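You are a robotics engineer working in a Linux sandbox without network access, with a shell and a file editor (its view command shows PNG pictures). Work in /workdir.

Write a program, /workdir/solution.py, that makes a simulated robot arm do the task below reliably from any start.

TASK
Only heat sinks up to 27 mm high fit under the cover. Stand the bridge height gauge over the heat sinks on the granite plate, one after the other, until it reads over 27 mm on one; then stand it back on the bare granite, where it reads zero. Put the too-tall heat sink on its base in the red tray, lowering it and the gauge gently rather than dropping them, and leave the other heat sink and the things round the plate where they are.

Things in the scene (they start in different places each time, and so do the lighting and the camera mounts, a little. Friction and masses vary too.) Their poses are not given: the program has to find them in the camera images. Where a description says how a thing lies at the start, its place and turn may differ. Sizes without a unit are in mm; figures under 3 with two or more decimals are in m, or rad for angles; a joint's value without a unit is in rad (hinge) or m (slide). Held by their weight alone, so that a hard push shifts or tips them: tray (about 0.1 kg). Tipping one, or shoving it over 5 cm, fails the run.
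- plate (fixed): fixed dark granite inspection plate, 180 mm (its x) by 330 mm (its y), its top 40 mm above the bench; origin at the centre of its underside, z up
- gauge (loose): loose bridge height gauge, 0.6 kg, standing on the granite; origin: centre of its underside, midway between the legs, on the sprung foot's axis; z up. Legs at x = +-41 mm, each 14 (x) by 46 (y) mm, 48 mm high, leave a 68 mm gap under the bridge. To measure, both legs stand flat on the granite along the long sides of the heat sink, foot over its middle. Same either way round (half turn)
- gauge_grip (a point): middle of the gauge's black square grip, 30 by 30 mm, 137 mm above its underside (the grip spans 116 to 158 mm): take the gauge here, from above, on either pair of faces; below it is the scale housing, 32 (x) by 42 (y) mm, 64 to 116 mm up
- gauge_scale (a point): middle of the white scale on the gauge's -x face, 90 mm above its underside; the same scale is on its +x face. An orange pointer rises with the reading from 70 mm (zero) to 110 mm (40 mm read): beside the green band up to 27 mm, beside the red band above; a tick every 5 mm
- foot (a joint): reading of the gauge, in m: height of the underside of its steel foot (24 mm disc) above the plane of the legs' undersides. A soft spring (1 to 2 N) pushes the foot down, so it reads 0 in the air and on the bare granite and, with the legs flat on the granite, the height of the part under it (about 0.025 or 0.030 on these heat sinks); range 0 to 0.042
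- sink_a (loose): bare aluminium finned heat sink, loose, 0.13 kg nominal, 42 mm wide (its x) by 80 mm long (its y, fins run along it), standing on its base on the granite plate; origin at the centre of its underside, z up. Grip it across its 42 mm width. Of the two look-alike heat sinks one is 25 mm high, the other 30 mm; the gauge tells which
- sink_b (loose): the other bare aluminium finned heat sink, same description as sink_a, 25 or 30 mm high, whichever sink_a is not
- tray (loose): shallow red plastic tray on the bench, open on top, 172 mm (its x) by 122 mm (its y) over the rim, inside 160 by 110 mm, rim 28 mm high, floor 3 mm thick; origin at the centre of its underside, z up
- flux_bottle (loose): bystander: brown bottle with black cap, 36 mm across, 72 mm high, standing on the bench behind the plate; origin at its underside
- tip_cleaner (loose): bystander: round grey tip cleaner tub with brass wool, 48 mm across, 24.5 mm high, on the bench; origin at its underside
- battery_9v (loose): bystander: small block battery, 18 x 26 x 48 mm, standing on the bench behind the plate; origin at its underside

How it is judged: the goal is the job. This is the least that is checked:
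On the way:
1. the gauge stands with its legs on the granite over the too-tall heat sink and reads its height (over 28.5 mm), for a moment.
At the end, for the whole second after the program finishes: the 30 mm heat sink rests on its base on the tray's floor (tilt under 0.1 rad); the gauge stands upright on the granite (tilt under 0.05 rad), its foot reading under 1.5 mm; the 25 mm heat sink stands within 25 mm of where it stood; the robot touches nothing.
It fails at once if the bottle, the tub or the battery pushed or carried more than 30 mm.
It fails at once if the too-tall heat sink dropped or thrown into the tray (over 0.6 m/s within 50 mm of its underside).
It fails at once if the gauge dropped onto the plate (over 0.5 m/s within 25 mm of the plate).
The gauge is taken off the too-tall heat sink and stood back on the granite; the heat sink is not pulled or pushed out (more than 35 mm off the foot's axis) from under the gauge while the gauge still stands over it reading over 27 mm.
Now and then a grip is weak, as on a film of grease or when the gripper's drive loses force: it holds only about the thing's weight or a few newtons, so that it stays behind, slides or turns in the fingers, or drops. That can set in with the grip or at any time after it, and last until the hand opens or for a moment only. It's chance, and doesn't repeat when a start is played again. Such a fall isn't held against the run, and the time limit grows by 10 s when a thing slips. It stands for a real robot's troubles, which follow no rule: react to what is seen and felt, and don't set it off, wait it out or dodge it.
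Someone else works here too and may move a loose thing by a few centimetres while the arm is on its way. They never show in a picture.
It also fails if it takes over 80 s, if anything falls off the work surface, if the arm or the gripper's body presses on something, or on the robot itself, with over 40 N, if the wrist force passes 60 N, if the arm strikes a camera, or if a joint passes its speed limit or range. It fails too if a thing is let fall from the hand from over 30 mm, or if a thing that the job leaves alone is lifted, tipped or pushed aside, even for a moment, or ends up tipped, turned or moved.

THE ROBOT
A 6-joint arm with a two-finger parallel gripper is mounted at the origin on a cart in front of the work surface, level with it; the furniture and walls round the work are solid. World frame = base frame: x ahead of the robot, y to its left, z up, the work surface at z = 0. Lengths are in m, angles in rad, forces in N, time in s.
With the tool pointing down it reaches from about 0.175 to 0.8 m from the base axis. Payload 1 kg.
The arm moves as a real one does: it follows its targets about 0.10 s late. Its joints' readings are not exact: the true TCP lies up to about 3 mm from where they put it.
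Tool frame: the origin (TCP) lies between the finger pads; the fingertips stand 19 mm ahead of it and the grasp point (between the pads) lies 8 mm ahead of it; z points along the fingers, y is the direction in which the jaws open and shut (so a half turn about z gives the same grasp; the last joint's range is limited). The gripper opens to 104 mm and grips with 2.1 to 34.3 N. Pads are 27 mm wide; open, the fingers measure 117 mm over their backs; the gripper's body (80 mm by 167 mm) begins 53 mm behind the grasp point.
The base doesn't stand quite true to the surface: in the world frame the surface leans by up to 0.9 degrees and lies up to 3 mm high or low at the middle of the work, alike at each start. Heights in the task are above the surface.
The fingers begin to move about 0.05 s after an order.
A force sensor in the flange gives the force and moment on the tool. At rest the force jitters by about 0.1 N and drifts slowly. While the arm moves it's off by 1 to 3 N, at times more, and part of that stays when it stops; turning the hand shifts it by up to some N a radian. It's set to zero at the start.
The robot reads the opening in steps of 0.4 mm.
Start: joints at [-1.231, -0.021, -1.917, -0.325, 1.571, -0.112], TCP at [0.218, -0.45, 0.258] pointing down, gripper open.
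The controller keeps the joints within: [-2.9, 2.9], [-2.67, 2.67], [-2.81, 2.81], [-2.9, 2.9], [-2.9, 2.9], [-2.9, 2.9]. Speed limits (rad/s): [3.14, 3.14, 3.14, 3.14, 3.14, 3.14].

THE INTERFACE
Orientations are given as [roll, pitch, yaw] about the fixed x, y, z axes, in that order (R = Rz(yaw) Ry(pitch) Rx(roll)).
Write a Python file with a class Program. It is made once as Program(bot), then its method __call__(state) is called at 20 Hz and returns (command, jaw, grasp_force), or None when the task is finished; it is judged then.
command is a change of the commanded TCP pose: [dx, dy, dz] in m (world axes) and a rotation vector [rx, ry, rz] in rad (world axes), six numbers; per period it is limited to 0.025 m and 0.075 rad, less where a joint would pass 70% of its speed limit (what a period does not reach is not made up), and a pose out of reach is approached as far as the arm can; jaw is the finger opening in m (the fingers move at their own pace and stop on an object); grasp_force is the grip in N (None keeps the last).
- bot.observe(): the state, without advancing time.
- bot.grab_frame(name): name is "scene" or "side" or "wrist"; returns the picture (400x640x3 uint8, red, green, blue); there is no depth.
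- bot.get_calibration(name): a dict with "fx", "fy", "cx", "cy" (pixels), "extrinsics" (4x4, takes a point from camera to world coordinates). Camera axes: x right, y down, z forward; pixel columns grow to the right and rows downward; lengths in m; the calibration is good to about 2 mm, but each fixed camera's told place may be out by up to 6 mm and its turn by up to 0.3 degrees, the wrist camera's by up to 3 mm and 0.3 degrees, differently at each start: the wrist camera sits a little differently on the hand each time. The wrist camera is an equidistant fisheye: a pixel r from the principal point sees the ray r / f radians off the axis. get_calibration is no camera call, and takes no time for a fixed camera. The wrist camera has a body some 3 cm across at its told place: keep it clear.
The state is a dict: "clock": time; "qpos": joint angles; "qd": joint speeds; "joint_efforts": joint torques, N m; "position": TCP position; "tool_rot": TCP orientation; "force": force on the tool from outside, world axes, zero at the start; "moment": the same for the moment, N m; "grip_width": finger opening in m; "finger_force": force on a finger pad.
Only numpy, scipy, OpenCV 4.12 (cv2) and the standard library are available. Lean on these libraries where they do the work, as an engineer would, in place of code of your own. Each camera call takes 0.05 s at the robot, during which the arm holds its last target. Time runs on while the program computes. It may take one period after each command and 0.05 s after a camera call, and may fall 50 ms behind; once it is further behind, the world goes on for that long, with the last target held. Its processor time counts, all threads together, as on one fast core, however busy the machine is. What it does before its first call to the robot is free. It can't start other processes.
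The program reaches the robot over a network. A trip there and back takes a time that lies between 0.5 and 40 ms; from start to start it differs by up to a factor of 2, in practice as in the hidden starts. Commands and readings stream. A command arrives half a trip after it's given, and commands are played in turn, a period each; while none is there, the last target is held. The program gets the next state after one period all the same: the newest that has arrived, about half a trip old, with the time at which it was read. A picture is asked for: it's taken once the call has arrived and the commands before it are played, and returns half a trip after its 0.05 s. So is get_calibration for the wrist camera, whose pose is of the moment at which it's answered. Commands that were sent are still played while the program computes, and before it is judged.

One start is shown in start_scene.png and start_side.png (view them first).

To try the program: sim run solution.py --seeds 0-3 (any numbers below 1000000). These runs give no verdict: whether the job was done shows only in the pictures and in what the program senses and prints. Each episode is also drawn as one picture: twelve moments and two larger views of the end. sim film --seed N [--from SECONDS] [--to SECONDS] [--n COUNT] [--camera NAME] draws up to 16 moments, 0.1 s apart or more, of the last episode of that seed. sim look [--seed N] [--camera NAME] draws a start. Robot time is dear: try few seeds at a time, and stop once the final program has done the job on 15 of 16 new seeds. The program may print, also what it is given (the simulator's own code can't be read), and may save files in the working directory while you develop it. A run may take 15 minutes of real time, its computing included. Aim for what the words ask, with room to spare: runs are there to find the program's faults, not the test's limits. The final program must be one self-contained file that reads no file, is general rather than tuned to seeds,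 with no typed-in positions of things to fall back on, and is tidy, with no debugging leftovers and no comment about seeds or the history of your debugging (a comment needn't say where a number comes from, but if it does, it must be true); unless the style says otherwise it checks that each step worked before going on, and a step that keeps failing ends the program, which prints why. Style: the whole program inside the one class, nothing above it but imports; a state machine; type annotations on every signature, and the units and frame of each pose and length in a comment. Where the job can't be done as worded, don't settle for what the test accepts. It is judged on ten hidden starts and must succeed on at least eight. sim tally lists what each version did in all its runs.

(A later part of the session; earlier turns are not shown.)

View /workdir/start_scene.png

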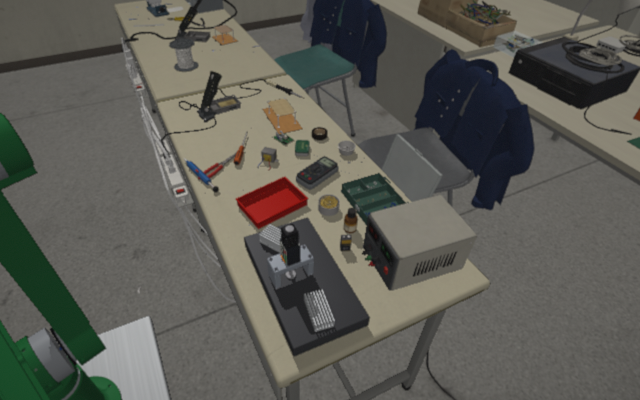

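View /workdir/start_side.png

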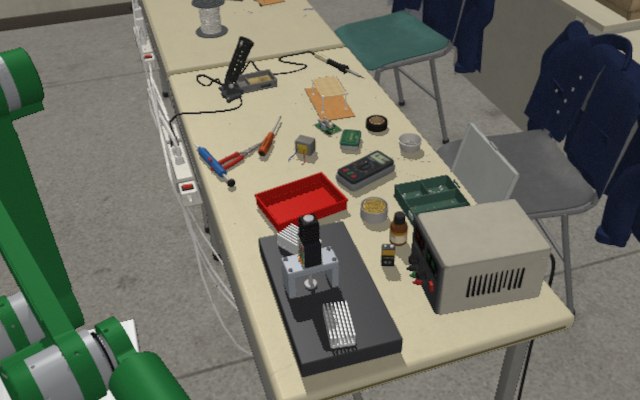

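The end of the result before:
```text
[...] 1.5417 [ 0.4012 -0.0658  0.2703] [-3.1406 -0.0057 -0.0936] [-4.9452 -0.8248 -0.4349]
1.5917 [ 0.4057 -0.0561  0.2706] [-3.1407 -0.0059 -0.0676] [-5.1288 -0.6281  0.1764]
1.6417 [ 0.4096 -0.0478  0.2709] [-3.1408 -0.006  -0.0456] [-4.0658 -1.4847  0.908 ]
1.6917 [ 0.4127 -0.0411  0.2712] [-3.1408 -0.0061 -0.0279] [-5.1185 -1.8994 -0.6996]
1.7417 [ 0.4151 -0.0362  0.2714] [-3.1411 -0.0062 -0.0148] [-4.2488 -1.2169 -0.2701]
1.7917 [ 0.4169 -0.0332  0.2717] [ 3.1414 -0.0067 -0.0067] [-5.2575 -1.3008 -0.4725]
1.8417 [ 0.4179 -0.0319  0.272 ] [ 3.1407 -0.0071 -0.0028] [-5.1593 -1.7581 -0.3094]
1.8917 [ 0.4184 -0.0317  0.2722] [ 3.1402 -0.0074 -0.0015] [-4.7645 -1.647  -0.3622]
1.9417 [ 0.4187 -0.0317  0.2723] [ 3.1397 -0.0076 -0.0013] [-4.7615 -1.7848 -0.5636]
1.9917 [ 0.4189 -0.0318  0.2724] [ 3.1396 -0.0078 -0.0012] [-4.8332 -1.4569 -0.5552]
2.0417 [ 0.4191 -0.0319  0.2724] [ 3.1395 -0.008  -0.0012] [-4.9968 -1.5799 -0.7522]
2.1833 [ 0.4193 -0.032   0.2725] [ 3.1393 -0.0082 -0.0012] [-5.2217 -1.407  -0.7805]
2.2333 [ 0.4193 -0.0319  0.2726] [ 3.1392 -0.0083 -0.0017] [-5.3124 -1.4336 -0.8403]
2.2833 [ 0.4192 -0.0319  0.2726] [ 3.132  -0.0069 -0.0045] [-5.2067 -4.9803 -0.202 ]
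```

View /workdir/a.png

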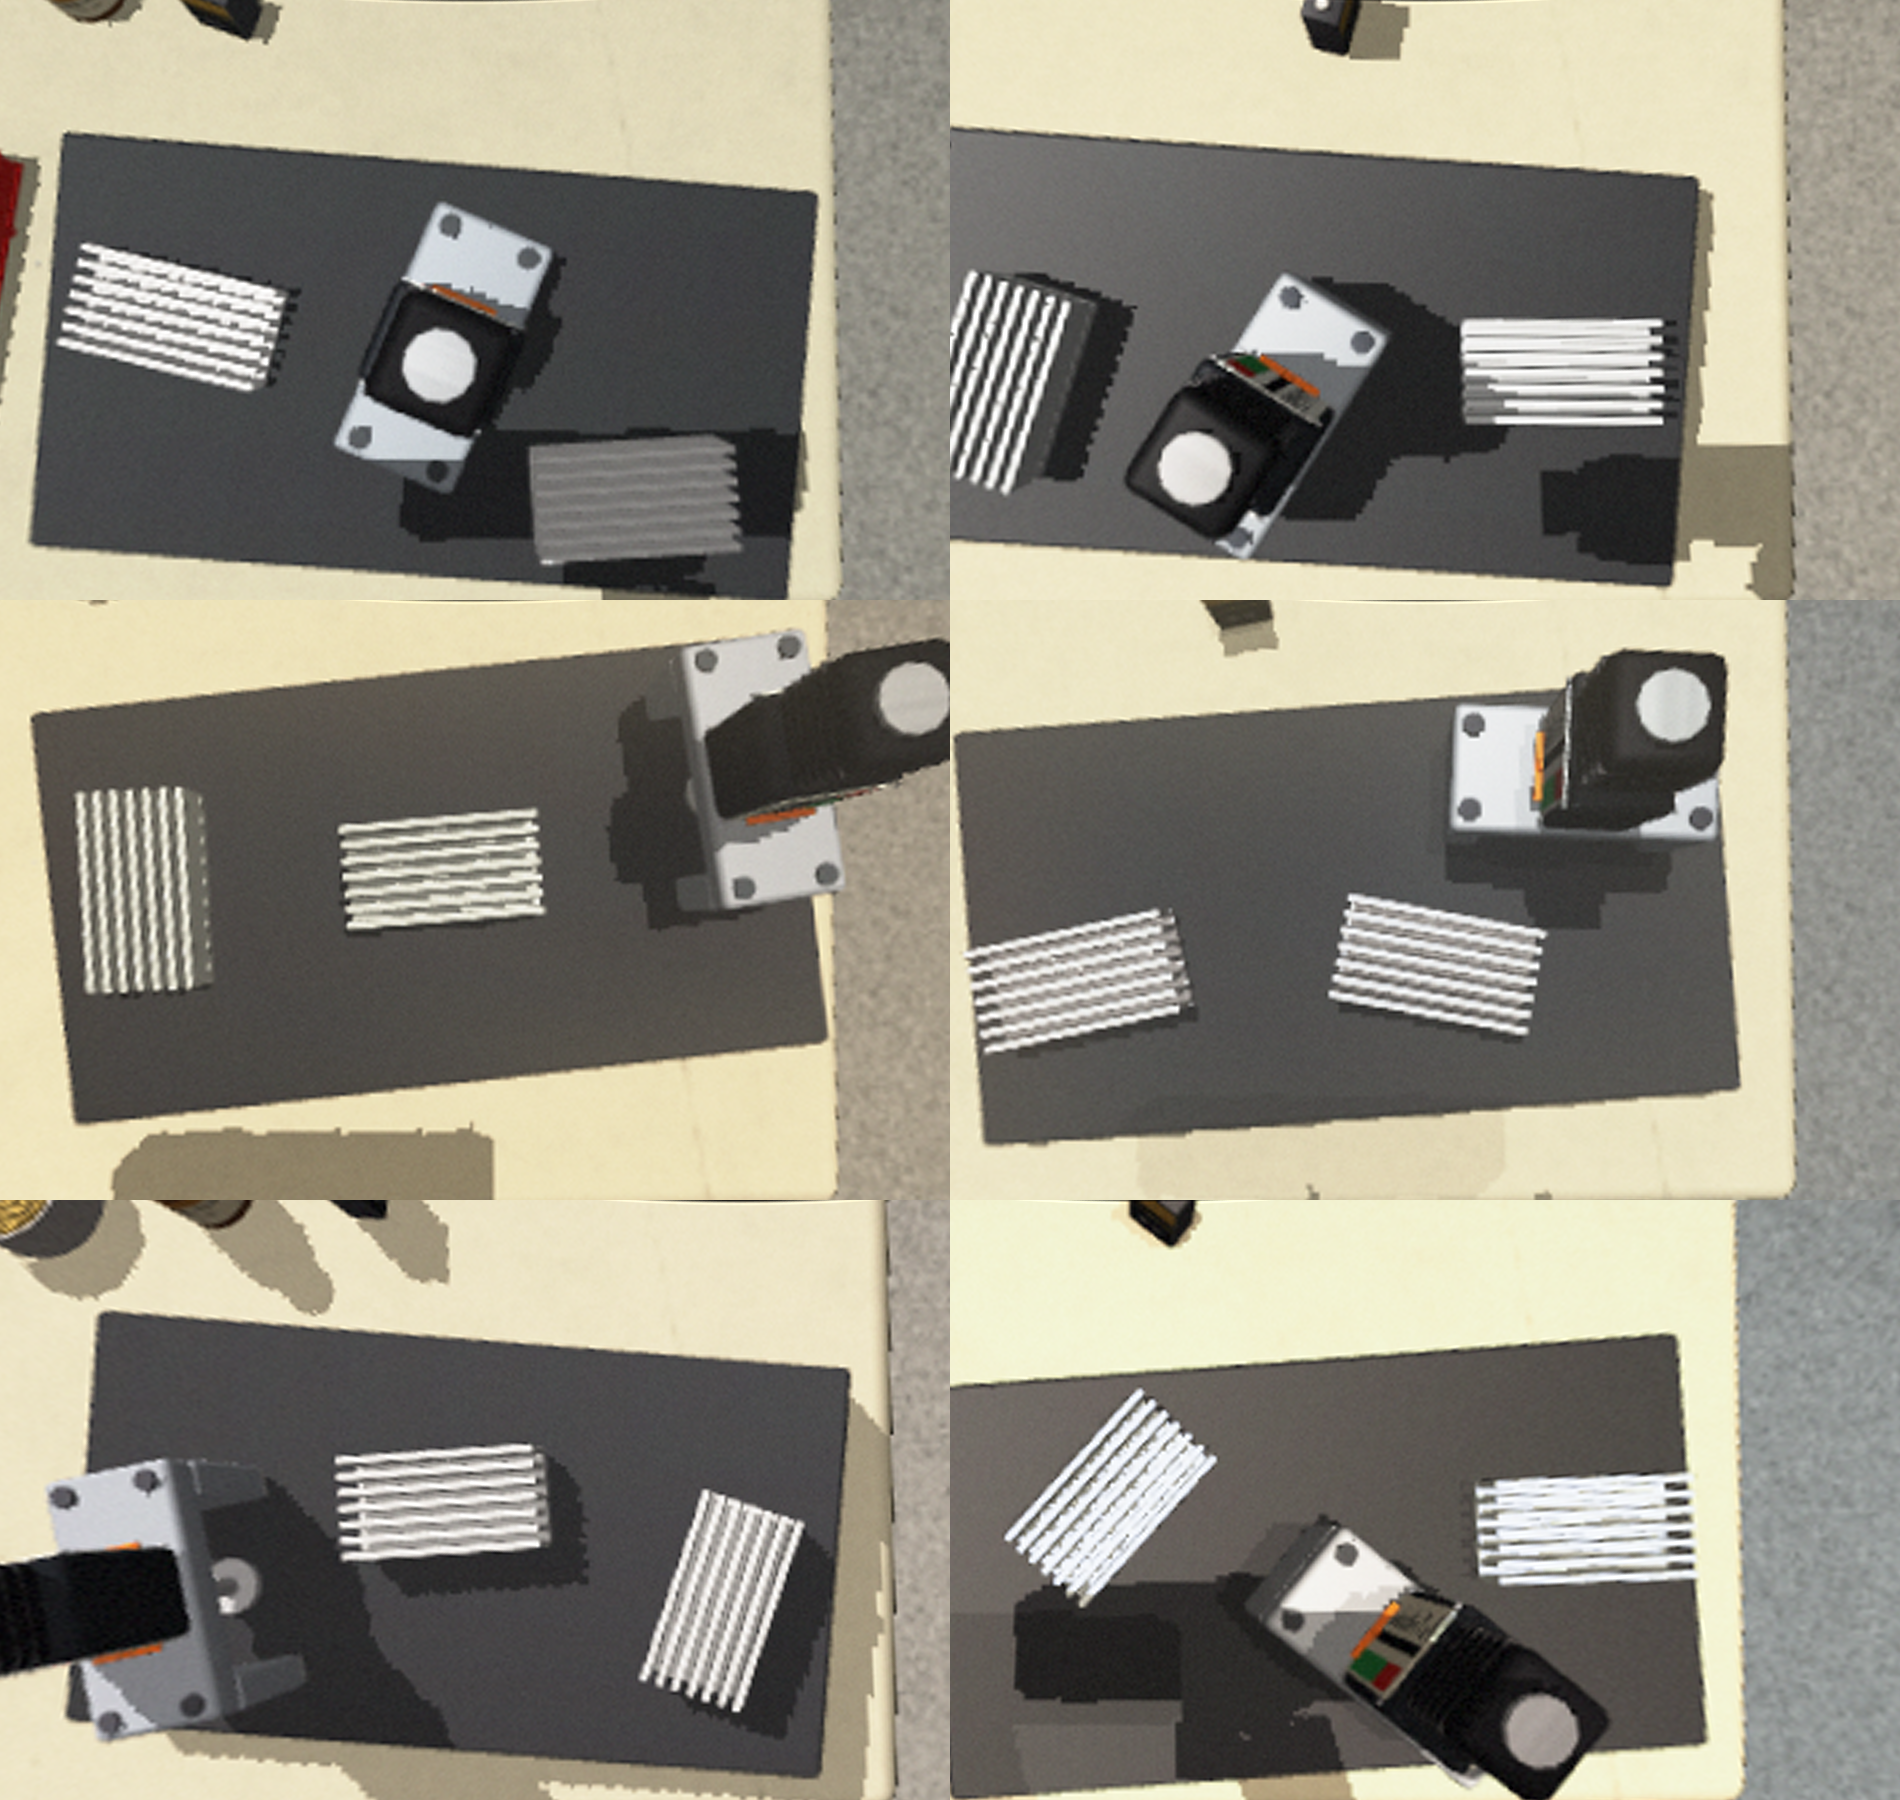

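```bash
cd /workdir; cat > p_head.py <<'E'
from __future__ import annotations

from collections import Counter
from collections.abc import Callable, Generator
from enum import Enum, auto
from typing import Any, NamedTuple

import cv2
import numpy as np
from scipy.optimize import least_squares
from scipy.spatial.transform import Rotation


class Program:
    """Gauges the heat sinks, parks the gauge and puts the too-tall heat sink in the tray.

    Lengths are in m, angles in rad, forces in N and times in s throughout. A pose is a 4x4
    matrix that takes points from a thing's own frame (origin at the centre of its underside,
    z up) to the world frame, unless a comment names another frame. The things are found by
    matching models of their edges to the pictures.

    Each state is a generator that yields one order per period and returns the next state.
    """

    class State(Enum):
        FIND_PLATE = auto()
        SURVEY = auto()
        TAKE_GAUGE = auto()
        STAND_OVER_SINK = auto()
        READ_GAUGE = auto()
        PARK_GAUGE = auto()
        CHECK_ZERO = auto()
        RECOVER_GAUGE = auto()
        TAKE_SINK = auto()
        PLACE_SINK = auto()
        CHECK_RESULT = auto()
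        DONE = auto()

    class GiveUp(Exception):
        """The job cannot be finished; the message says why."""

    class View(NamedTuple):
        rgb: np.ndarray
        grey: np.ndarray
        redness: np.ndarray
        lens: tuple[float, float, float, float]  # fx, fy, cx, cy in pixels
        fisheye: bool
        camera: np.ndarray  # camera pose, world frame, m
        hand: list[tuple[np.ndarray, np.ndarray]]  # solids: (world pose, box in that frame), m

    class Edges(NamedTuple):
        points: np.ndarray  # Nx3, thing's frame, m
        normals: np.ndarray  # Nx3 unit vectors from dark to bright, thing's frame
        weights: np.ndarray  # N, summing to one

    # TCP step (world axes, m and rad), jaw opening (m), grip force (N)
    Order = tuple[np.ndarray, float, float]

    SINKS = ("sink_1", "sink_2")
    # Sizes (x, y, z) in each thing's own frame, m
    PLATE_SIZE = (0.180, 0.330, 0.040)
    SINK_SIZE = (0.042, 0.080, 0.0275)  # the height is midway between the two kinds
    TRAY_SIZE = (0.172, 0.122, 0.028)
    BRIDGE_SIZE = (0.096, 0.046, 0.064)
    HOUSING_SIZE = (0.032, 0.042, 0.116)
    GRIP_SIZE = (0.030, 0.030, 0.158)
E
cat > p_vision.py <<'E'

    # ------------------------------------------------------------------ geometry

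    @staticmethod
    def make_pose(x: float = 0.0, y: float = 0.0, z: float = 0.0, yaw: float = 0.0) -> np.ndarray:
        """Level pose at x, y, z (m), turned by yaw (rad), in the frame it is multiplied onto."""
        cos, sin = np.cos(yaw), np.sin(yaw)
        return np.array([[cos, -sin, 0, x], [sin, cos, 0, y], [0, 0, 1, z], [0, 0, 0, 1]])

    @staticmethod
    def nudged(pose: np.ndarray, step: np.ndarray) -> np.ndarray:
        """The pose after a shift (m) and a turn about its origin (rad), both in world axes."""
        result = pose.copy()
        result[:3, 3] += step[:3]
        result[:3, :3] = Rotation.from_rotvec(step[3:6]).as_matrix() @ pose[:3, :3]
        return result

    @staticmethod
    def step_between(start: np.ndarray, end: np.ndarray) -> np.ndarray:
        """Shift (m) and rotation vector (rad), world axes, from one world pose to another."""
        turn = Rotation.from_matrix(end[:3, :3] @ start[:3, :3].T).as_rotvec()
        return np.r_[end[:3, 3] - start[:3, 3], turn]

    @staticmethod
    def to_world(pose: np.ndarray, points: np.ndarray) -> np.ndarray:
        """Points (m) from the pose's own frame to the world frame."""
        return points @ pose[:3, :3].T + pose[:3, 3]

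    @staticmethod
    def to_local(pose: np.ndarray, points: np.ndarray) -> np.ndarray:
        """Points (m) from the world frame to the pose's own frame."""
        return (points - pose[:3, 3]) @ pose[:3, :3]

    @staticmethod
    def yaw_of(pose: np.ndarray) -> float:
        """Heading (rad) of the pose's x axis in its parent frame."""
        return float(np.arctan2(pose[1, 0], pose[0, 0]))

    @staticmethod
    def box(size: tuple[float, float, float]) -> np.ndarray:
        """Lowest and highest corner (m) of a box that stands on its frame's origin."""
        return np.array([[-0.5, -0.5, 0.0], [0.5, 0.5, 1.0]]) * size

    # ------------------------------------------------------------------ edge models

    @staticmethod
    def rectangle(size: tuple[float, float, float], spacing: float) -> np.ndarray:
        """Rows of point (m, thing's frame) and inward normal round the top of a box."""
        rows = []
        for axis in (0, 1):
            half = size[1 - axis] / 2 - 0.002
            for side in (-1, 1):
                edge = np.zeros((int(2 * half / spacing) + 1, 6))
                edge[:, axis] = side * size[axis] / 2
                edge[:, 1 - axis] = np.linspace(-half, half, len(edge))
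                edge[:, 2] = size[2]
                edge[:, 3 + axis] = -side
                rows.append(edge)
        return np.vstack(rows)

    @staticmethod
    def circle(centre: tuple[float, float, float], radius: float, count: int) -> np.ndarray:
        """Rows of point (m, thing's frame) and inward normal round a level circle."""
        angles = np.linspace(0, 2 * np.pi, count, endpoint=False)
        outward = np.c_[np.cos(angles), np.sin(angles), np.zeros(count)]
        return np.c_[centre + radius * outward, -outward]

    def build_models(self) -> dict[str, Program.Edges]:
        """Edge models of the things, each in its own frame, m."""
        def join(*parts: tuple[np.ndarray, float]) -> Program.Edges:
            rows = np.vstack([part for part, _ in parts])
            weights = np.concatenate([np.full(len(p), share / len(p)) for p, share in parts])
            return self.Edges(rows[:, :3], rows[:, 3:], weights)

        dark = np.array([1, 1, 1, -1, -1, -1])
        fin_pitch, fin_half_width = 0.0066, 0.0012
        fins = np.array([[fin * fin_pitch + side * fin_half_width, y, self.SINK_SIZE[2], -side, 0, 0]
                         for fin in range(-3, 4) for side in (-1, 1)
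                         for y in np.linspace(-0.038, 0.038, 24)])
        screws = np.vstack([self.circle((x, y, self.BRIDGE_SIZE[2]), 0.004, 12)
                            for x in (-0.041, 0.041) for y in (-0.015, 0.015)])
        cap = self.circle((0.0, 0.0, self.GRIP_SIZE[2]), 0.009, 36)
        sink = join((fins, 0.6), (self.rectangle(self.SINK_SIZE, 0.002), 0.4))
        return {
            "plate": join((self.rectangle(self.PLATE_SIZE, 0.005) * dark, 1.0)),
            "tray": join((self.rectangle(self.TRAY_SIZE, 0.004), 1.0)),
            "gauge": join((self.rectangle(self.BRIDGE_SIZE, 0.003), 0.35),
                          (screws * dark, 0.35), (cap, 0.3)),
            **dict.fromkeys(self.SINKS, sink),
        }

    # ------------------------------------------------------------------ vision

    def make_view(self, rgb: np.ndarray, calibration: dict[str, Any], wrist: bool) -> Program.View:
        """Bundles a picture with its camera pose and the parts of the hand that block it."""
        red, green, blue = cv2.split(cv2.GaussianBlur(rgb.astype(np.float32), (0, 0), 0.6))
        redness = 40 + 200 * np.clip((red - green) / (red + green + 10) - 0.1, 0, 0.35)
        camera = np.array(calibration["extrinsics"], float)
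        hand = []
        if wrist:
            camera[:3, 3] = self.to_world(camera, self.mount_error)
            gap = self.state["grip_width"] / 2
            boxes = [[[-0.040, -0.100, -0.120], [0.040, 0.100, -0.083]],  # tool frame, m
                     [[-0.014, gap, -0.083], [0.014, gap + 0.015, 0.019]],
                     [[-0.014, -gap - 0.015, -0.083], [0.014, -gap, 0.019]]]
            hand = [(self.tool_pose(), np.array(corners)) for corners in boxes]
        lens = tuple(calibration[key] for key in ("fx", "fy", "cx", "cy"))
        return self.View(rgb, (red + green + blue) / 3 + 10, redness, lens, wrist, camera, hand)

    def project(self, view: Program.View, points: np.ndarray) -> np.ndarray:
        """Pixel column and row of world points (m)."""
        local = self.to_local(view.camera, points)
        if view.fisheye:
            radius = np.hypot(local[..., 0], local[..., 1]) + 1e-9
            scale = np.arctan2(radius, local[..., 2]) / radius
        else:
            scale = 1 / np.maximum(local[..., 2], 1e-3)
        return (local[..., :2] * scale[..., None] * view.lens[:2] + view.lens[2:]).astype(np.float32)

    def sample(self, view: Program.View, image: np.ndarray, points: np.ndarray) -> np.ndarray:
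        """Values of one of the view's images at a two-dimensional array of world points (m)."""
        return cv2.remap(image, self.project(view, points), None, cv2.INTER_LINEAR,
                         borderMode=cv2.BORDER_REPLICATE)

    def visible(self, view: Program.View, points: np.ndarray, gauge: np.ndarray | None) -> np.ndarray:
        """Which world points (m) are in the picture, hidden by neither the hand nor the gauge."""
        pixels = self.project(view, points)
        seen = np.all((pixels > 2) & (pixels < np.array(view.grey.shape[::-1]) - 3), axis=-1)
        solids = list(view.hand)
        if gauge is not None:
            solids += [(gauge, self.box(size))
                       for size in (self.BRIDGE_SIZE, self.HOUSING_SIZE, self.GRIP_SIZE)]
        for pose, corners in solids:
            eye = self.to_local(pose, view.camera[:3, 3])
            rays = self.to_local(pose, points) - eye + 1e-12
            enter, leave = 0.0, 0.99
            for axis in range(3):
                low, high = ((bound - eye[axis]) / rays[..., axis] for bound in corners[:, axis])
                enter = np.maximum(enter, np.minimum(low, high))
                leave = np.minimum(leave, np.maximum(low, high))
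            seen &= enter > leave
        return seen

    def search(self, name: str, views: list[Program.View], around: np.ndarray,
               reach: tuple[float, float], turn: float, cell: float = 0.001) -> np.ndarray:
        """World pose at which a thing's edges best match the pictures' gradient directions.

        Tries shifts up to reach (m) and turns up to turn (rad) in the frame of the world pose
        around, on a grid of cell (m). Hidden edges count neither for nor against a pose.
        """
        model = self.models[name]
        margin = int(np.hypot(*model.points[:, :2].T).max() / cell) + 2
        xs, ys = (np.arange(-n, n + 1) * cell for n in (int(r / cell) + margin for r in reach))
        grid = np.dstack([*np.meshgrid(xs, ys), np.zeros((len(ys), len(xs)))])
        gauge = None if name == "gauge" else self.poses.get("gauge")
        heights, layers = np.unique(model.points[:, 2], return_inverse=True)
        fields = np.zeros((len(heights), *grid.shape), np.float32)
        for field, height in zip(fields, heights):
            points = self.to_world(around, grid + [0, 0, height])
            for view in views:
                top = np.log(self.sample(view, view.redness if name == "tray" else view.grey, points))
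                slope = np.dstack([cv2.Sobel(top, cv2.CV_32F, *d) / 8 for d in ((1, 0), (0, 1))])
                slope /= np.sqrt(np.sum(slope ** 2, axis=2, keepdims=True) + 0.03 ** 2)
                seen = self.visible(view, points, gauge)
                field += np.dstack([slope, np.full_like(top, -0.2)]) * seen[..., None]

        centres = grid[margin:-margin, margin:-margin]
        taken = np.zeros(centres.shape[:2], bool)
        for other in self.SINKS:
            if name in self.SINKS and other != name and other in self.poses:
                offsets = centres - self.to_local(around, self.poses[other][:3, 3])
                taken |= np.hypot(offsets[..., 0], offsets[..., 1]) < 0.045
        best_score, best = -np.inf, around
        for yaw in np.linspace(-turn, turn, 2 * int(turn * margin / 2.5) + 1):
            spin = self.make_pose(yaw=yaw)
            columns, rows, _ = np.rint(self.to_world(spin, model.points) / cell + margin).astype(int).T
            votes = (self.to_world(spin, model.normals) + [0, 0, 1]) * model.weights[:, None]
            templates = np.zeros((len(heights), 2 * margin + 1, 2 * margin + 1, 3), np.float32)
            np.add.at(templates, (layers, rows, columns), votes)
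            scores = sum(cv2.matchTemplate(f, t, cv2.TM_CCORR) for f, t in zip(fields, templates))
            scores[taken] = -np.inf
            peak = np.unravel_index(scores.argmax(), scores.shape)
            if scores[peak] > best_score:
                best_score, best = scores[peak], around @ self.make_pose(*centres[peak], yaw)
        return best

    def match_edges(self, name: str, view: Program.View, pose: np.ndarray,
                    reach: float) -> tuple[np.ndarray, np.ndarray, np.ndarray]:
        """Looks for each edge of a thing at a world pose within reach (m) along its normal.

        Returns which edges are in sight, how clearly each was found (0 to 1), and the normal
        (world axes) of the plane through the camera and the edge as found.
        """
        model = self.models[name]
        points, normals = self.to_world(pose, model.points), model.normals @ pose[:3, :3].T
        offsets = np.arange(-reach - 0.001, reach + 0.00101, 0.0002)
        profiles = self.sample(view, view.redness if name == "tray" else view.grey,
                               points[:, None] + offsets[:, None] * normals[:, None])
        bright, dim = profiles[:, 8:], profiles[:, :-8]
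        peaks = (bright - dim).argmax(axis=1)
        contrast = np.log(bright / dim)[np.arange(len(peaks)), peaks]
        seen = self.visible(view, points, pose if name == "gauge" else self.poses.get("gauge"))
        clarity = np.clip(contrast / 0.08 - 0.25, 0, 1) * seen
        clarity[(peaks == 0) | (peaks == dim.shape[1] - 1)] = 0
        rays = points + offsets[peaks + 4, None] * normals - view.camera[:3, 3]
        planes = np.cross(np.cross(normals, pose[:3, 2]), rays)
        return seen, clarity, planes / np.linalg.norm(planes, axis=1, keepdims=True)

    def refine(self, name: str, views: list[Program.View], pose: np.ndarray, height_play: float,
               tilt_play: float = 1e-4, mount_play: float = 1e-5,
               reaches: tuple[float, ...] = (0.003, 0.002)) -> tuple[np.ndarray, np.ndarray]:
        """Fits a thing's world pose, and the camera mount's error (camera frame, m), to its edges.

        The plays say how far the height (m), the tilt (rad) and the mount (m) may plausibly be
        off; reaches are the edge search widths (m) of the successive rounds.
        """
        model = self.models[name]
        play = np.array([0.02, 0.02, height_play, tilt_play, tilt_play, 0.3, *[mount_play] * 3])
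        edge_noise = 0.0006  # m

        def residuals(scaled: np.ndarray, matches: list[tuple[np.ndarray, ...]]) -> np.ndarray:
            step = scaled * play
            points = self.to_world(self.nudged(pose, step), model.points)
            misses = np.concatenate([
                clarity * np.sum(planes * (points - self.to_world(view.camera, step[6:])), axis=1)
                for view, (_, clarity, planes) in zip(views, matches)]) / edge_noise
            return np.r_[np.arctan(misses) / 3, scaled]

        solution = np.zeros(len(play))
        for reach in reaches:
            step = solution * play
            matches = [self.match_edges(name, self.remounted(view, step[6:]),
                                        self.nudged(pose, step), reach) for view in views]
            solution = least_squares(residuals, solution, args=(matches,), method="lm",
                                     ftol=1e-3, max_nfev=150).x
        return self.nudged(pose, solution * play), (solution * play)[6:]

    def remounted(self, view: Program.View, shift: np.ndarray) -> Program.View:
        """The view with its camera moved by shift (camera frame, m)."""
        return view._replace(camera=view.camera @ self.make_pose(*shift))

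    def support(self, name: str, views: list[Program.View], pose: np.ndarray) -> tuple[float, float]:
        """For a thing at a world pose: the share of its edges in sight, and of those, found."""
        weights = self.models[name].weights
        matches = [self.match_edges(name, view, pose, 0.0015) for view in views]
        in_sight = np.mean([weights @ seen for seen, _, _ in matches])
        found = np.mean([weights @ clarity for _, clarity, _ in matches])
        return float(in_sight), float(found / max(in_sight, 1e-6))

    def tool_pose(self) -> np.ndarray:
        """Measured TCP pose, world frame, m."""
        pose = self.make_pose(*self.state["position"])
        pose[:3, :3] = Rotation.from_euler("xyz", self.state["tool_rot"]).as_matrix()
        return pose
E
cat p_head.py p_vision.py > vis.py
cat > t1.py <<'E'
from u import *
import time,os
from vis import Program
from scipy.spatial.transform import Rotation as R
cv2.setNumThreads(1)
p=Program();p.models=p.build_models();p.mount_error=np.zeros(3)
f=lambda T:(T[:3,3]*1000).round(1).tolist()+R.from_matrix(T[:3,:3]).as_euler('zyx',degrees=True).round(2).tolist()
O=[]
for i in range(12):
    p.poses={}
    d=pickle.load(open(f'd/start{i}.pkl','rb'))
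    t=time.time()
    V=[p.make_view(*d[c],False) for c in ('scene','side')]
    P=p.search('plate',V,p.make_pose(.5,0),(.3,.5),np.pi/2,0.005)
    P,_=p.refine('plate',V,P,1e-4,reaches=(.008,.005))
    print(i,'plate',f(P),p.support('plate',V,P),round(time.time()-t,2))
    if not os.path.exists(f'd/w{i}.pkl'): continue
    V=[]
    for im,c,st in pickle.load(open(f'd/w{i}.pkl','rb'))[0]:
        p.state=st;V.append(p.make_view(im,c,True))
    t=time.time()
    P,m=p.refine('plate',V,P,.005,.02,reaches=(.012,.005,.002));print('  plate',f(P),p.support('plate',V,P),round(time.time()-t,2))
    top=P@p.make_pose(z=.04);p.poses['plate']=P
    for n in ('gauge',)+p.SINKS+('tray',):
        t=time.time()
        T=p.search(n,V,top,(.08,.15),np.pi/2,.0015 if n=='gauge' else .0012) if n!='tray' else p.search(n,V,P,(.2,.4),np.pi/2,.004)
        T,_=p.refine(n,V,T,.004 if n!='tray' else 1e-4);p.poses[n]=T
        print('  ',n,f(np.linalg.inv(top)@T)[:4],np.round(p.support(n,V,T),2),round(time.time()-t,2))
    im=cv2.resize(V[1].rgb,None,fx=2,fy=2,interpolation=cv2.INTER_CUBIC)
    for n,T in p.poses.items():
        W=p.to_world(T,p.models[n].points)
        for q in p.project(V[1],W)[p.visible(V[1],W,p.poses['gauge'])]: im[int(q[1]*2+1),int(q[0]*2+1)]=(0,255,0)
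    O.append(im[40:460,100:1000])
cv2.imwrite('a.png',np.vstack([np.hstack(O[i:i+2]) for i in (0,2,4,6)])[...,::-1])
E
OMP_NUM_THREADS=1 python3 t1.py
```

View /workdir/a.png

```text
0 plate [466.3, 65.3, 0.0, -5.78, -0.0, -0.0] (0.9999999999999998, 0.5867311176570024) 0.3
  plate [468.5, 62.8, -0.9, -4.46, -0.2, 0.29] (0.9999999999999997, 0.4124614109400831) 0.03
   gauge [13.5, 20.7, 0.8, -18.89] [0.9  0.73] 0.49
   sink_1 [15.2, 130.6, 10.0, -8.87] [0.92 0.75] 0.39
   sink_2 [-43.1, -60.4, 3.9, 7.97] [1.   0.49] 0.39
   tray [3.5, 294.1, -40.0, -5.58] [1.   0.49] 0.2
1 plate [510.1, 69.4, 0.0, 3.24, -0.0, 0.0] (0.9999999999999998, 0.26273699236266757) 0.28
  plate [512.2, 68.0, -2.5, 6.28, -0.24, 0.12] (0.9999999999999997, 0.44723898469427836) 0.04
   gauge [24.2, -104.3, 1.8, 3.05] [0.88 0.68] 0.48
   sink_1 [2.4, 15.6, 0.2, -1.24] [1.   0.62] 0.39
   sink_2 [6.9, 137.3, -2.4, 86.72] [1.  0.6] 0.39
   tray [-3.1, 327.4, -40.0, -10.78] [1.   0.45] 0.2
2 plate [476.8, 107.4, -0.0, -4.03, 0.0, -0.0] (0.9999999999999998, 0.29260688194749407) 0.29
  plate [475.1, 113.2, -2.3, -3.83, -0.19, -0.04] (0.9999999999999997, 0.6322191783220942) 0.03
   gauge [-17.8, 13.9, 1.6, -28.96] [0.84 0.78] 0.5
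   sink_1 [2.4, -99.2, -1.0, 3.84] [1.   0.76] 0.37
   sink_2 [-16.1, 129.5, 4.4, 75.74] [0.9  0.93] 0.39
   tray [-22.4, 280.6, -40.0, 1.01] [1.   0.57] 0.2
3 plate [519.4, 106.2, 0.0, 0.66, -0.0, 0.0] (0.9999999999999998, 0.31912924049823893) 0.27
  plate [524.6, 108.7, -1.6, 1.94, 0.03, 0.3] (0.9999999999999997, 0.4420770503142303) 0.04
   gauge [-18.4, 103.9, 4.1, 17.28] [0.94 0.76] 0.49
   sink_1 [53.1, 28.4, -6.0, 9.35] [1.   0.89] 0.38
   sink_2 [-9.5, -82.5, -6.9, 13.57] [1.   0.81] 0.39
   tray [-10.8, 309.5, -40.0, -12.13] [0.95 0.52] 0.2
4 plate [501.4, 79.9, 0.0, -4.78, -0.0, 0.0] (0.9999999999999998, 0.40978074000746606) 0.28
5 plate [495.7, 46.1, 0.0, -3.04, -0.0, 0.0] (0.9999999999999998, 0.3164236369524517) 0.3
6 plate [516.5, 147.6, 0.0, -1.71, -0.0, 0.0] (0.9999999999999998, 0.3396820926344862) 0.29
7 plate [468.5, 56.4, 0.0, -3.22, -0.0, 0.0] (0.9999999999999998, 0.45383784722755943) 0.29
8 plate [471.7, 84.1, 0.0, 3.33, -0.0, 0.0] (0.9999999999999998, 0.39672027469850063) 0.27
  plate [472.0, 81.6, -2.3, 4.1, 0.19, -0.22] (0.9999999999999997, 0.5029952155511366) 0.03
   gauge [-30.5, 8.9, 4.9, 46.65] [0.86 0.83] 0.5
   sink_1 [35.2, 113.3, 3.4, 43.71] [1.  0.9] 0.38
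   sink_2 [8.5, -81.9, 0.1, -1.29] [1.   0.67] 0.38
   tray [-4.4, 304.2, -40.0, 6.05] [1.   0.56] 0.2
9 plate [485.0, 287.1, -0.0, -4.21, 0.0, -0.0] (0.9999999999999998, 0.33262232055558877) 0.28
  plate [488.3, 289.7, -4.0, -4.42, -0.14, -1.36] (0.9999999999999997, 0.29677214994539625) 0.03
   gauge [44.1, 23.9, -1.1, -89.33] [0.61 0.18] 0.45
   sink_1 [-15.2, -77.8, -9.9, 16.81] [1.   0.86] 0.34
   sink_2 [-2.5, -117.7, -8.8, 17.93] [1.   0.46] 0.35
   tray [4.8, 91.9, -40.0, 0.13] [0.77 0.44] 0.18
10 plate [497.7, 91.0, 0.0, -4.17, -0.0, -0.0] (0.9999999999999998, 0.41284347807659827) 0.26
  plate [496.8, 85.1, -2.4, -3.1, -0.2, -0.3] (0.9999999999999997, 0.427241085109368) 0.03
   gauge [-13.3, 25.1, 2.1, -4.62] [0.94 0.77] 0.46
   sink_1 [-7.1, 114.6, 1.0, 46.3] [0.82 0.92] 0.37
   sink_2 [0.3, -90.2, -13.1, 12.6] [0.98 0.76] 0.39
   tray [-22.9, 325.0, -40.0, 12.1] [1.   0.42] 0.21
11 plate [475.7, 67.3, 0.0, -5.97, -0.0, 0.0] (0.9999999999999998, 0.27977374203357047) 0.29
  plate [480.5, 67.3, -1.6, -4.46, -0.03, -0.19] (0.9999999999999997, 0.5104931702508648) 0.03
   gauge [-23.3, 113.2, 1.6, 16.4] [0.93 0.78] 0.49
   sink_1 [-10.7, -98.0, 1.8, 75.74] [1.   0.95] 0.38
   sink_2 [18.6, 20.5, -1.7, 8.22] [1.   0.71] 0.37
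   tray [2.1, 399.4, -40.0, -1.18] [1.   0.53] 0.2
```

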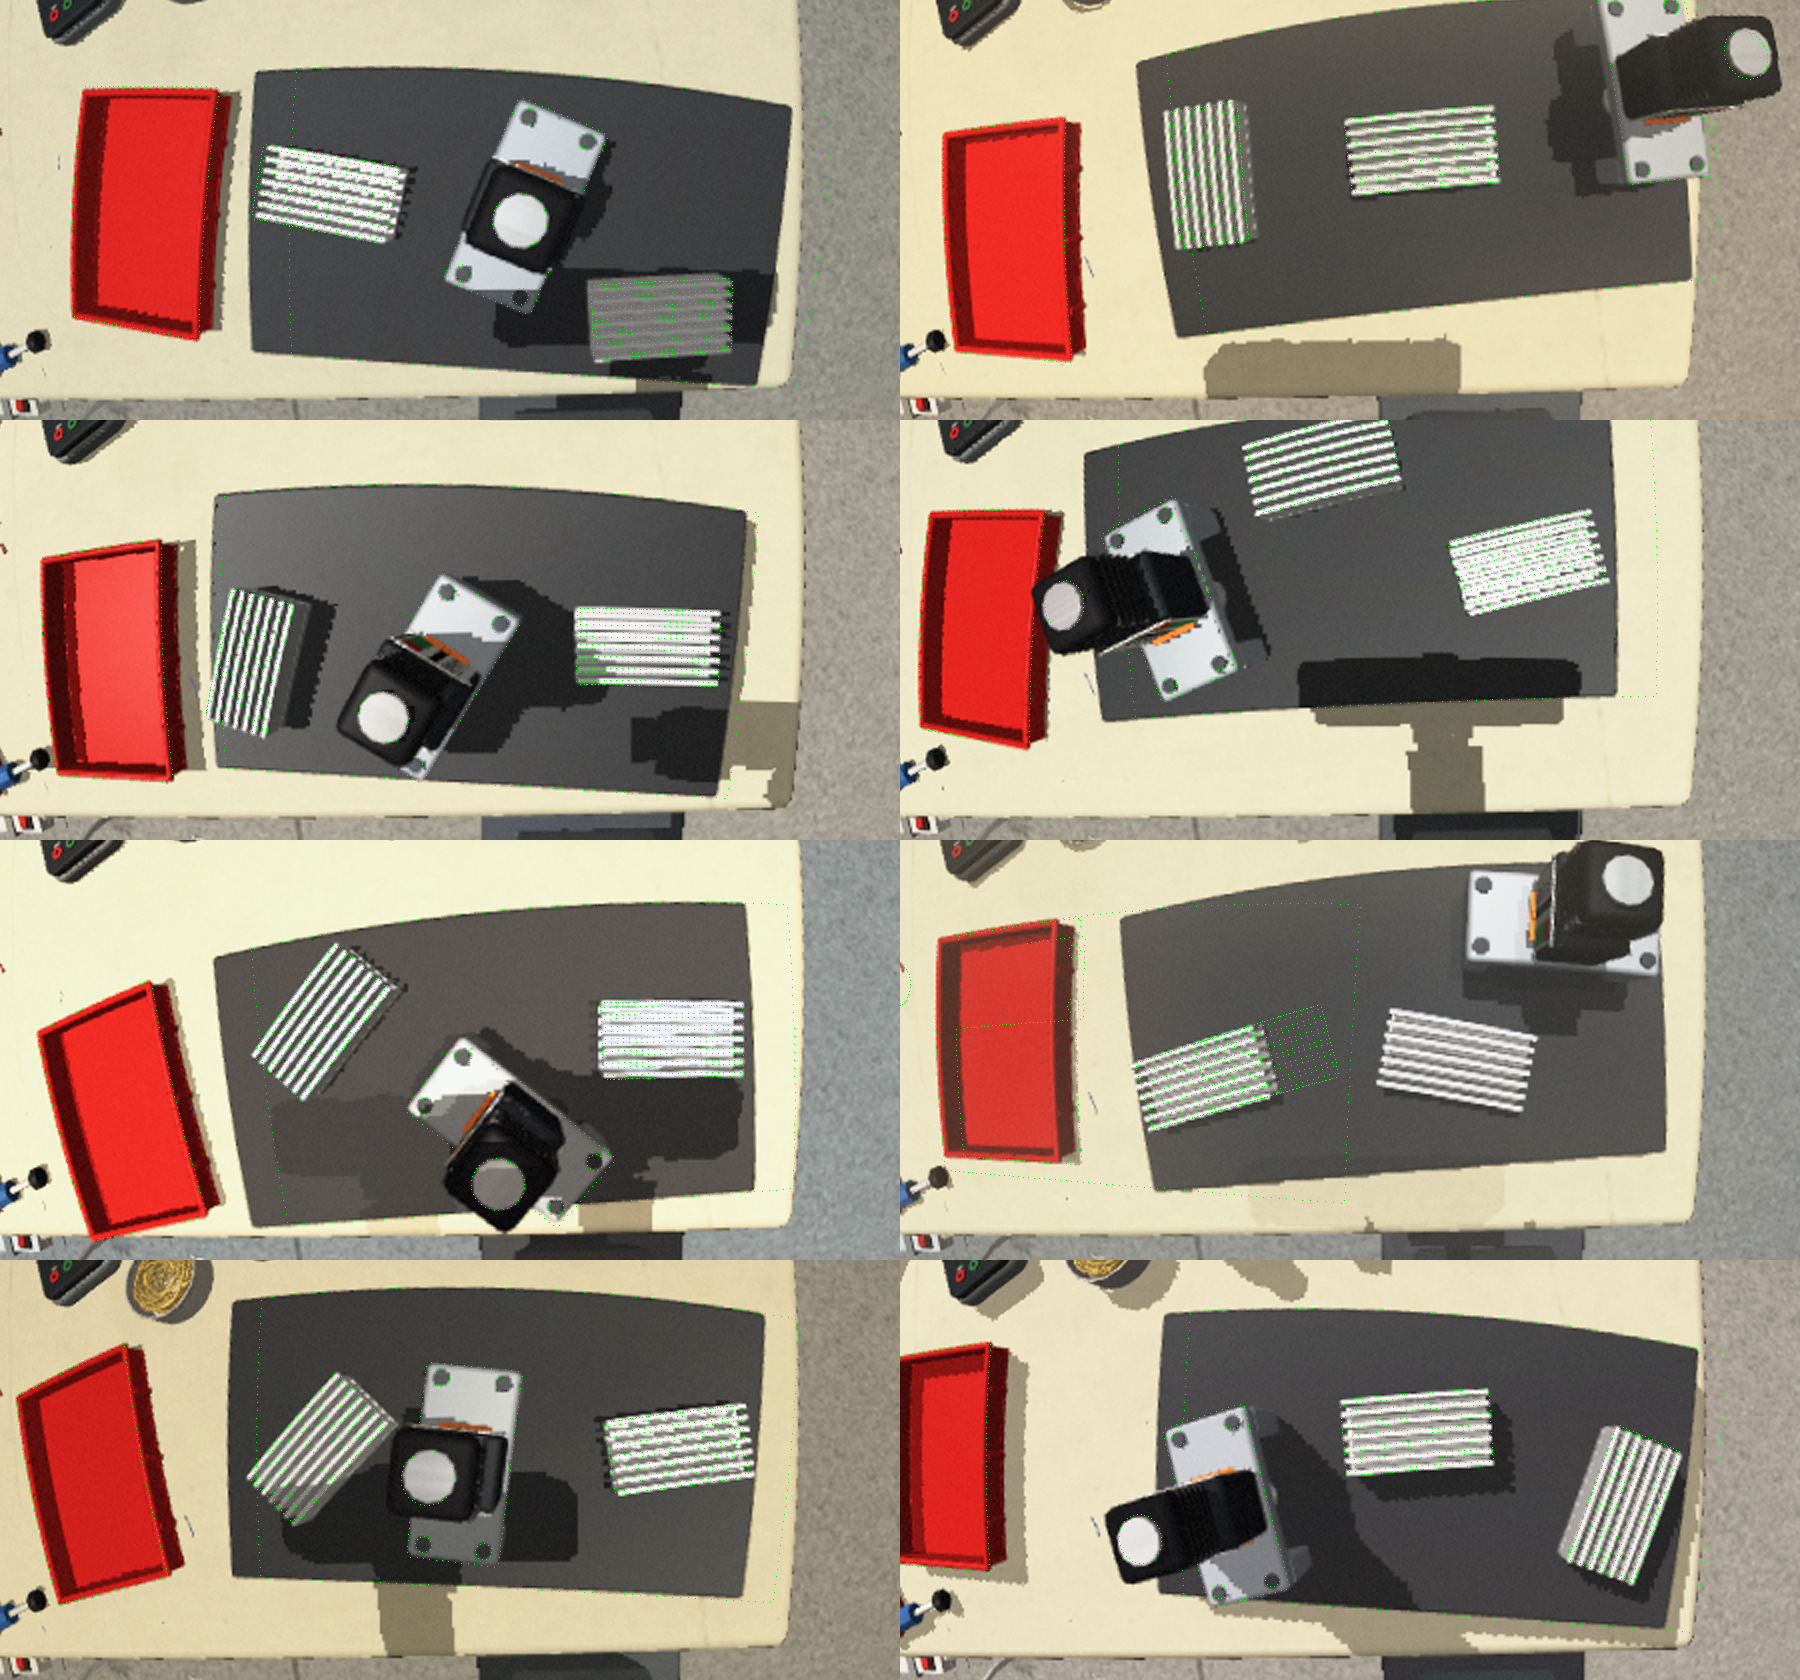

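```bash
cd /workdir; python3 - <<'E'
s=open('p_vision.py').read()
s=s.replace('''    def search(self''','''    def find_dark_plate(self, view: Program.View) -> tuple[np.ndarray, float]:
        """Rough world pose of the plate, as a dark patch on the bright bench, and its score."""
        cell, half = 0.005, 44  # m, cells
        axis = np.arange(-0.9, 0.9, cell)  # all round the base, world frame, m
        points = np.dstack([*np.meshgrid(axis, axis), np.full((len(axis),) * 2, self.PLATE_SIZE[2])])
        top = self.sample(view, view.rgb.max(axis=2).astype(np.float32), points)
        offsets = points[:2 * half + 1, :2 * half + 1] - points[half, half]
        centres = points[half:-half, half:-half]
        in_sight = self.visible(view, centres, None)
        best_score, best = -np.inf, np.eye(4)
        for yaw in np.linspace(-np.pi / 2, np.pi / 2, 30, endpoint=False):
            local = self.to_local(self.make_pose(yaw=yaw), offsets)
            beyond = np.max(np.abs(local[..., :2]) - np.array(self.PLATE_SIZE[:2]) / 2, axis=2)
            inside, border = (cv2.matchTemplate(top, np.float32(mask / mask.sum()), cv2.TM_CCORR)
                              for mask in (beyond < 0, (beyond > 0.015) & (beyond < 0.04)))
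            scores = in_sight * (border - inside) / 255
            peak = np.unravel_index(scores.argmax(), scores.shape)
            if scores[peak] > best_score:
                best_score, best = scores[peak], self.make_pose(*centres[peak][:2], 0.0, yaw)
        return best, float(best_score)

    def search(self''')
s=s.replace('''        edge_noise = 0.0006  # m
''','').replace("matches: list[tuple[np.ndarray, ...]]) -> np.ndarray:","matches: list[tuple[np.ndarray, ...]],\n                      edge_noise: float) -> np.ndarray:").replace("args=(matches,)","args=(matches, reach / 3)")
open('p_vision.py','w').write(s)
s=open('t1.py').read()
s=s.replace("""    P=p.search('plate',V,p.make_pose(.5,0),(.3,.5),np.pi/2,0.005)
    P,_=p.refine('plate',V,P,1e-4,reaches=(.008,.005))
    print(i,'plate',f(P),p.support('plate',V,P),round(time.time()-t,2))""","""    for v in V:
        P,sc=p.find_dark_plate(v);print(i,'plate',f(P)[:4],round(sc,2),round(time.time()-t,2))""")
s=s.replace("P,m=p.refine('plate',V,P,.005,.02,reaches=(.012,.005,.002))","P=p.search('plate',V,P,(.05,.05),.2,.003);P,m=p.refine('plate',V,P,.005,.02,reaches=(.005,.003,.002))")
s=s.replace("    im=cv2.resize(V[1]","""        if n!='tray':
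            g=np.arange(-.055,.055,.00025);G=np.dstack([*np.meshgrid(g,g),np.full((len(g),)*2,.064 if n=='gauge' else .0275)])
            A.setdefault(n[:4],[]).extend(p.sample(v,v.rgb,p.to_world(T,G)) for v in V)
    im=cv2.resize(V[1]""").replace("O=[]","O=[];A={}")
s+="""
M=[np.mean(a,0) for a in A.values()];M=[(m+m[::-1,::-1])/2 for m in M]
cv2.imwrite('b.png',cv2.resize(np.hstack(M)[...,::-1],None,fx=2,fy=2))
print(M[1][150:290,220:320].mean((0,2)).round()[::2])
"""
open('t1.py','w').write(s)
E
cat p_head.py p_vision.py > vis.py; OMP_NUM_THREADS=1 python3 t1.py
```

View /workdir/b.png

```text
0 plate [475.0, 80.0, 0.0, 0.0] 0.29 0.17
0 plate [470.0, 70.0, 0.0, 0.0] 0.4 0.36
  plate [470.7, 91.2, -0.7, -4.51, -0.06, 0.87] (0.9999999999999997, 0.7483740868716459) 0.11
   gauge [12.6, -6.4, 0.8, -18.82] [0.9  0.73] 0.71
   sink_1 [14.4, 100.1, 9.1, -8.92] [0.91 0.78] 0.61
   sink_2 [-45.9, -88.5, 1.1, 9.45] [1.   0.53] 0.6
   tray [2.5, 263.6, -40.0, -5.32] [1.   0.51] 0.29
1 plate [510.0, 80.0, 0.0, 6.0] 0.4 0.18
1 plate [510.0, 65.0, 0.0, 6.0] 0.51 0.37
  plate [509.7, 89.5, -1.5, 6.28, 0.29, 0.36] (0.9999999999999997, 0.6862227406377107) 0.1
   gauge [23.2, -125.3, 1.9, 2.93] [0.87 0.75] 0.73
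   sink_1 [1.9, -5.7, -0.7, -1.17] [1.   0.61] 0.57
   sink_2 [5.2, 115.6, 5.6, 86.93] [1.   0.95] 0.58
   tray [-3.2, 303.9, -40.0, -10.16] [1.   0.53] 0.31
2 plate [475.0, 100.0, 0.0, 0.0] 0.36 0.16
2 plate [480.0, 90.0, 0.0, 0.0] 0.46 0.34
  plate [475.5, 120.2, -2.0, -3.83, -0.03, 0.3] (0.9999999999999997, 0.8965826957833535) 0.1
   gauge [-17.7, 7.3, 1.7, -28.88] [0.84 0.81] 0.73
   sink_1 [2.3, -105.8, -0.6, 3.79] [1.   0.78] 0.44
   sink_2 [-16.0, 122.9, 3.2, 75.87] [0.9  0.93] 0.52
   tray [-22.1, 270.5, -40.0, 0.05] [1.   0.47] 0.32
3 plate [515.0, 115.0, 0.0, 0.0] 0.37 0.19
3 plate [515.0, 105.0, 0.0, 0.0] 0.45 0.37
  plate [523.6, 134.3, -0.6, 1.96, 0.21, 0.63] (0.9999999999999997, 0.7832042394705069) 0.08
   gauge [-18.6, 79.0, 2.7, 17.32] [0.94 0.73] 0.71
   sink_1 [-9.6, -107.8, -7.1, 13.51] [1.   0.81] 0.51
   sink_2 [53.0, 3.2, -6.4, 9.41] [1.  0.9] 0.57
   tray [-10.9, 281.9, -40.0, -12.17] [0.95 0.58] 0.29
4 plate [500.0, 90.0, 0.0, -6.0] 0.38 0.18
4 plate [505.0, 80.0, 0.0, -6.0] 0.45 0.34
5 plate [495.0, 70.0, 0.0, 0.0] 0.4 0.13
5 plate [495.0, 60.0, 0.0, 0.0] 0.49 0.27
6 plate [515.0, 160.0, 0.0, 0.0] 0.39 0.19
6 plate [515.0, 140.0, 0.0, 0.0] 0.46 0.38
7 plate [475.0, 75.0, 0.0, 0.0] 0.39 0.21
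7 plate [470.0, 70.0, 0.0, 0.0] 0.52 0.39
8 plate [475.0, 90.0, 0.0, 0.0] 0.37 0.19
8 plate [475.0, 80.0, 0.0, 0.0] 0.44 0.4
  plate [470.1, 108.6, -1.2, 4.08, 0.15, 0.24] (0.9999999999999997, 0.87296413717901) 0.11
   gauge [-30.3, -17.1, 3.8, 46.59] [0.86 0.84] 0.7
   sink_1 [35.1, 86.8, 1.5, 43.8] [1.  0.9] 0.44
   sink_2 [8.6, -108.6, -0.4, -1.48] [1.   0.66] 0.46
   tray [-4.2, 274.5, -40.0, 6.23] [1.   0.61] 0.28
9 plate [485.0, 100.0, 0.0, 0.0] 0.42 0.2
9 plate [485.0, 90.0, 0.0, 6.0] 0.46 0.39
  plate [495.1, 103.2, -0.5, 4.22, -0.06, 0.24] (0.9999999999999997, 0.6851254047618973) 0.1
   gauge [43.3, -92.9, 2.2, 82.8] [0.8 0.8] 0.74
   sink_1 [-19.8, 113.8, -11.7, 8.2] [1.   0.86] 0.53
   sink_2 [-22.8, -37.4, 14.0, -15.01] [1.   0.79] 0.47
   tray [28.4, 292.3, -40.0, -8.29] [1.   0.84] 0.23
10 plate [500.0, 95.0, 0.0, -6.0] 0.35 0.15
10 plate [495.0, 95.0, 0.0, -6.0] 0.36 0.28
  plate [498.1, 106.3, -3.1, -2.95, 0.09, 0.6] (0.9999999999999997, 0.7682727302601136) 0.08
   gauge [-13.8, 5.9, 2.1, -4.61] [0.94 0.77] 0.71
   sink_1 [-7.7, 94.7, 0.1, 46.27] [0.83 0.91] 0.45
   sink_2 [-0.4, -110.6, -13.5, 12.59] [0.98 0.79] 0.44
   tray [-21.4, 298.5, -40.0, 11.78] [1.   0.53] 0.22
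11 plate [470.0, 75.0, 0.0, 0.0] 0.24 0.14
11 plate [480.0, 70.0, 0.0, 0.0] 0.28 0.27
  plate [482.3, 86.3, -3.0, -4.41, 0.05, -0.05] (0.9999999999999997, 0.7998050066575505) 0.08
   gauge [-23.6, 94.4, 2.7, 16.39] [0.93 0.76] 0.69
   sink_1 [-12.2, -116.6, 3.4, 75.71] [1.   0.96] 0.51
   sink_2 [18.1, 2.3, -2.7, 8.18] [1.   0.71] 0.64
   tray [2.3, 380.6, -40.0, -1.3] [1.   0.54] 0.32
[217. 210. 196. 177. 158. 145. 140. 142. 150. 165. 184. 202. 213. 215. 210. 196. 177. 158. 145. 139. 140. 147. 161. 180. 198. 210. 213. 208. 196. 178. 160.
 147. 141. 141. 147. 159. 177. 193. 203. 205. 197. 179. 154. 127. 105.  90.  82.  78.  77.  77.]
[ WARN:0@24.094] global loadsave.cpp:1063 imwrite_ Unsupported depth image for selected encoder is fallbacked to CV_8U.
```

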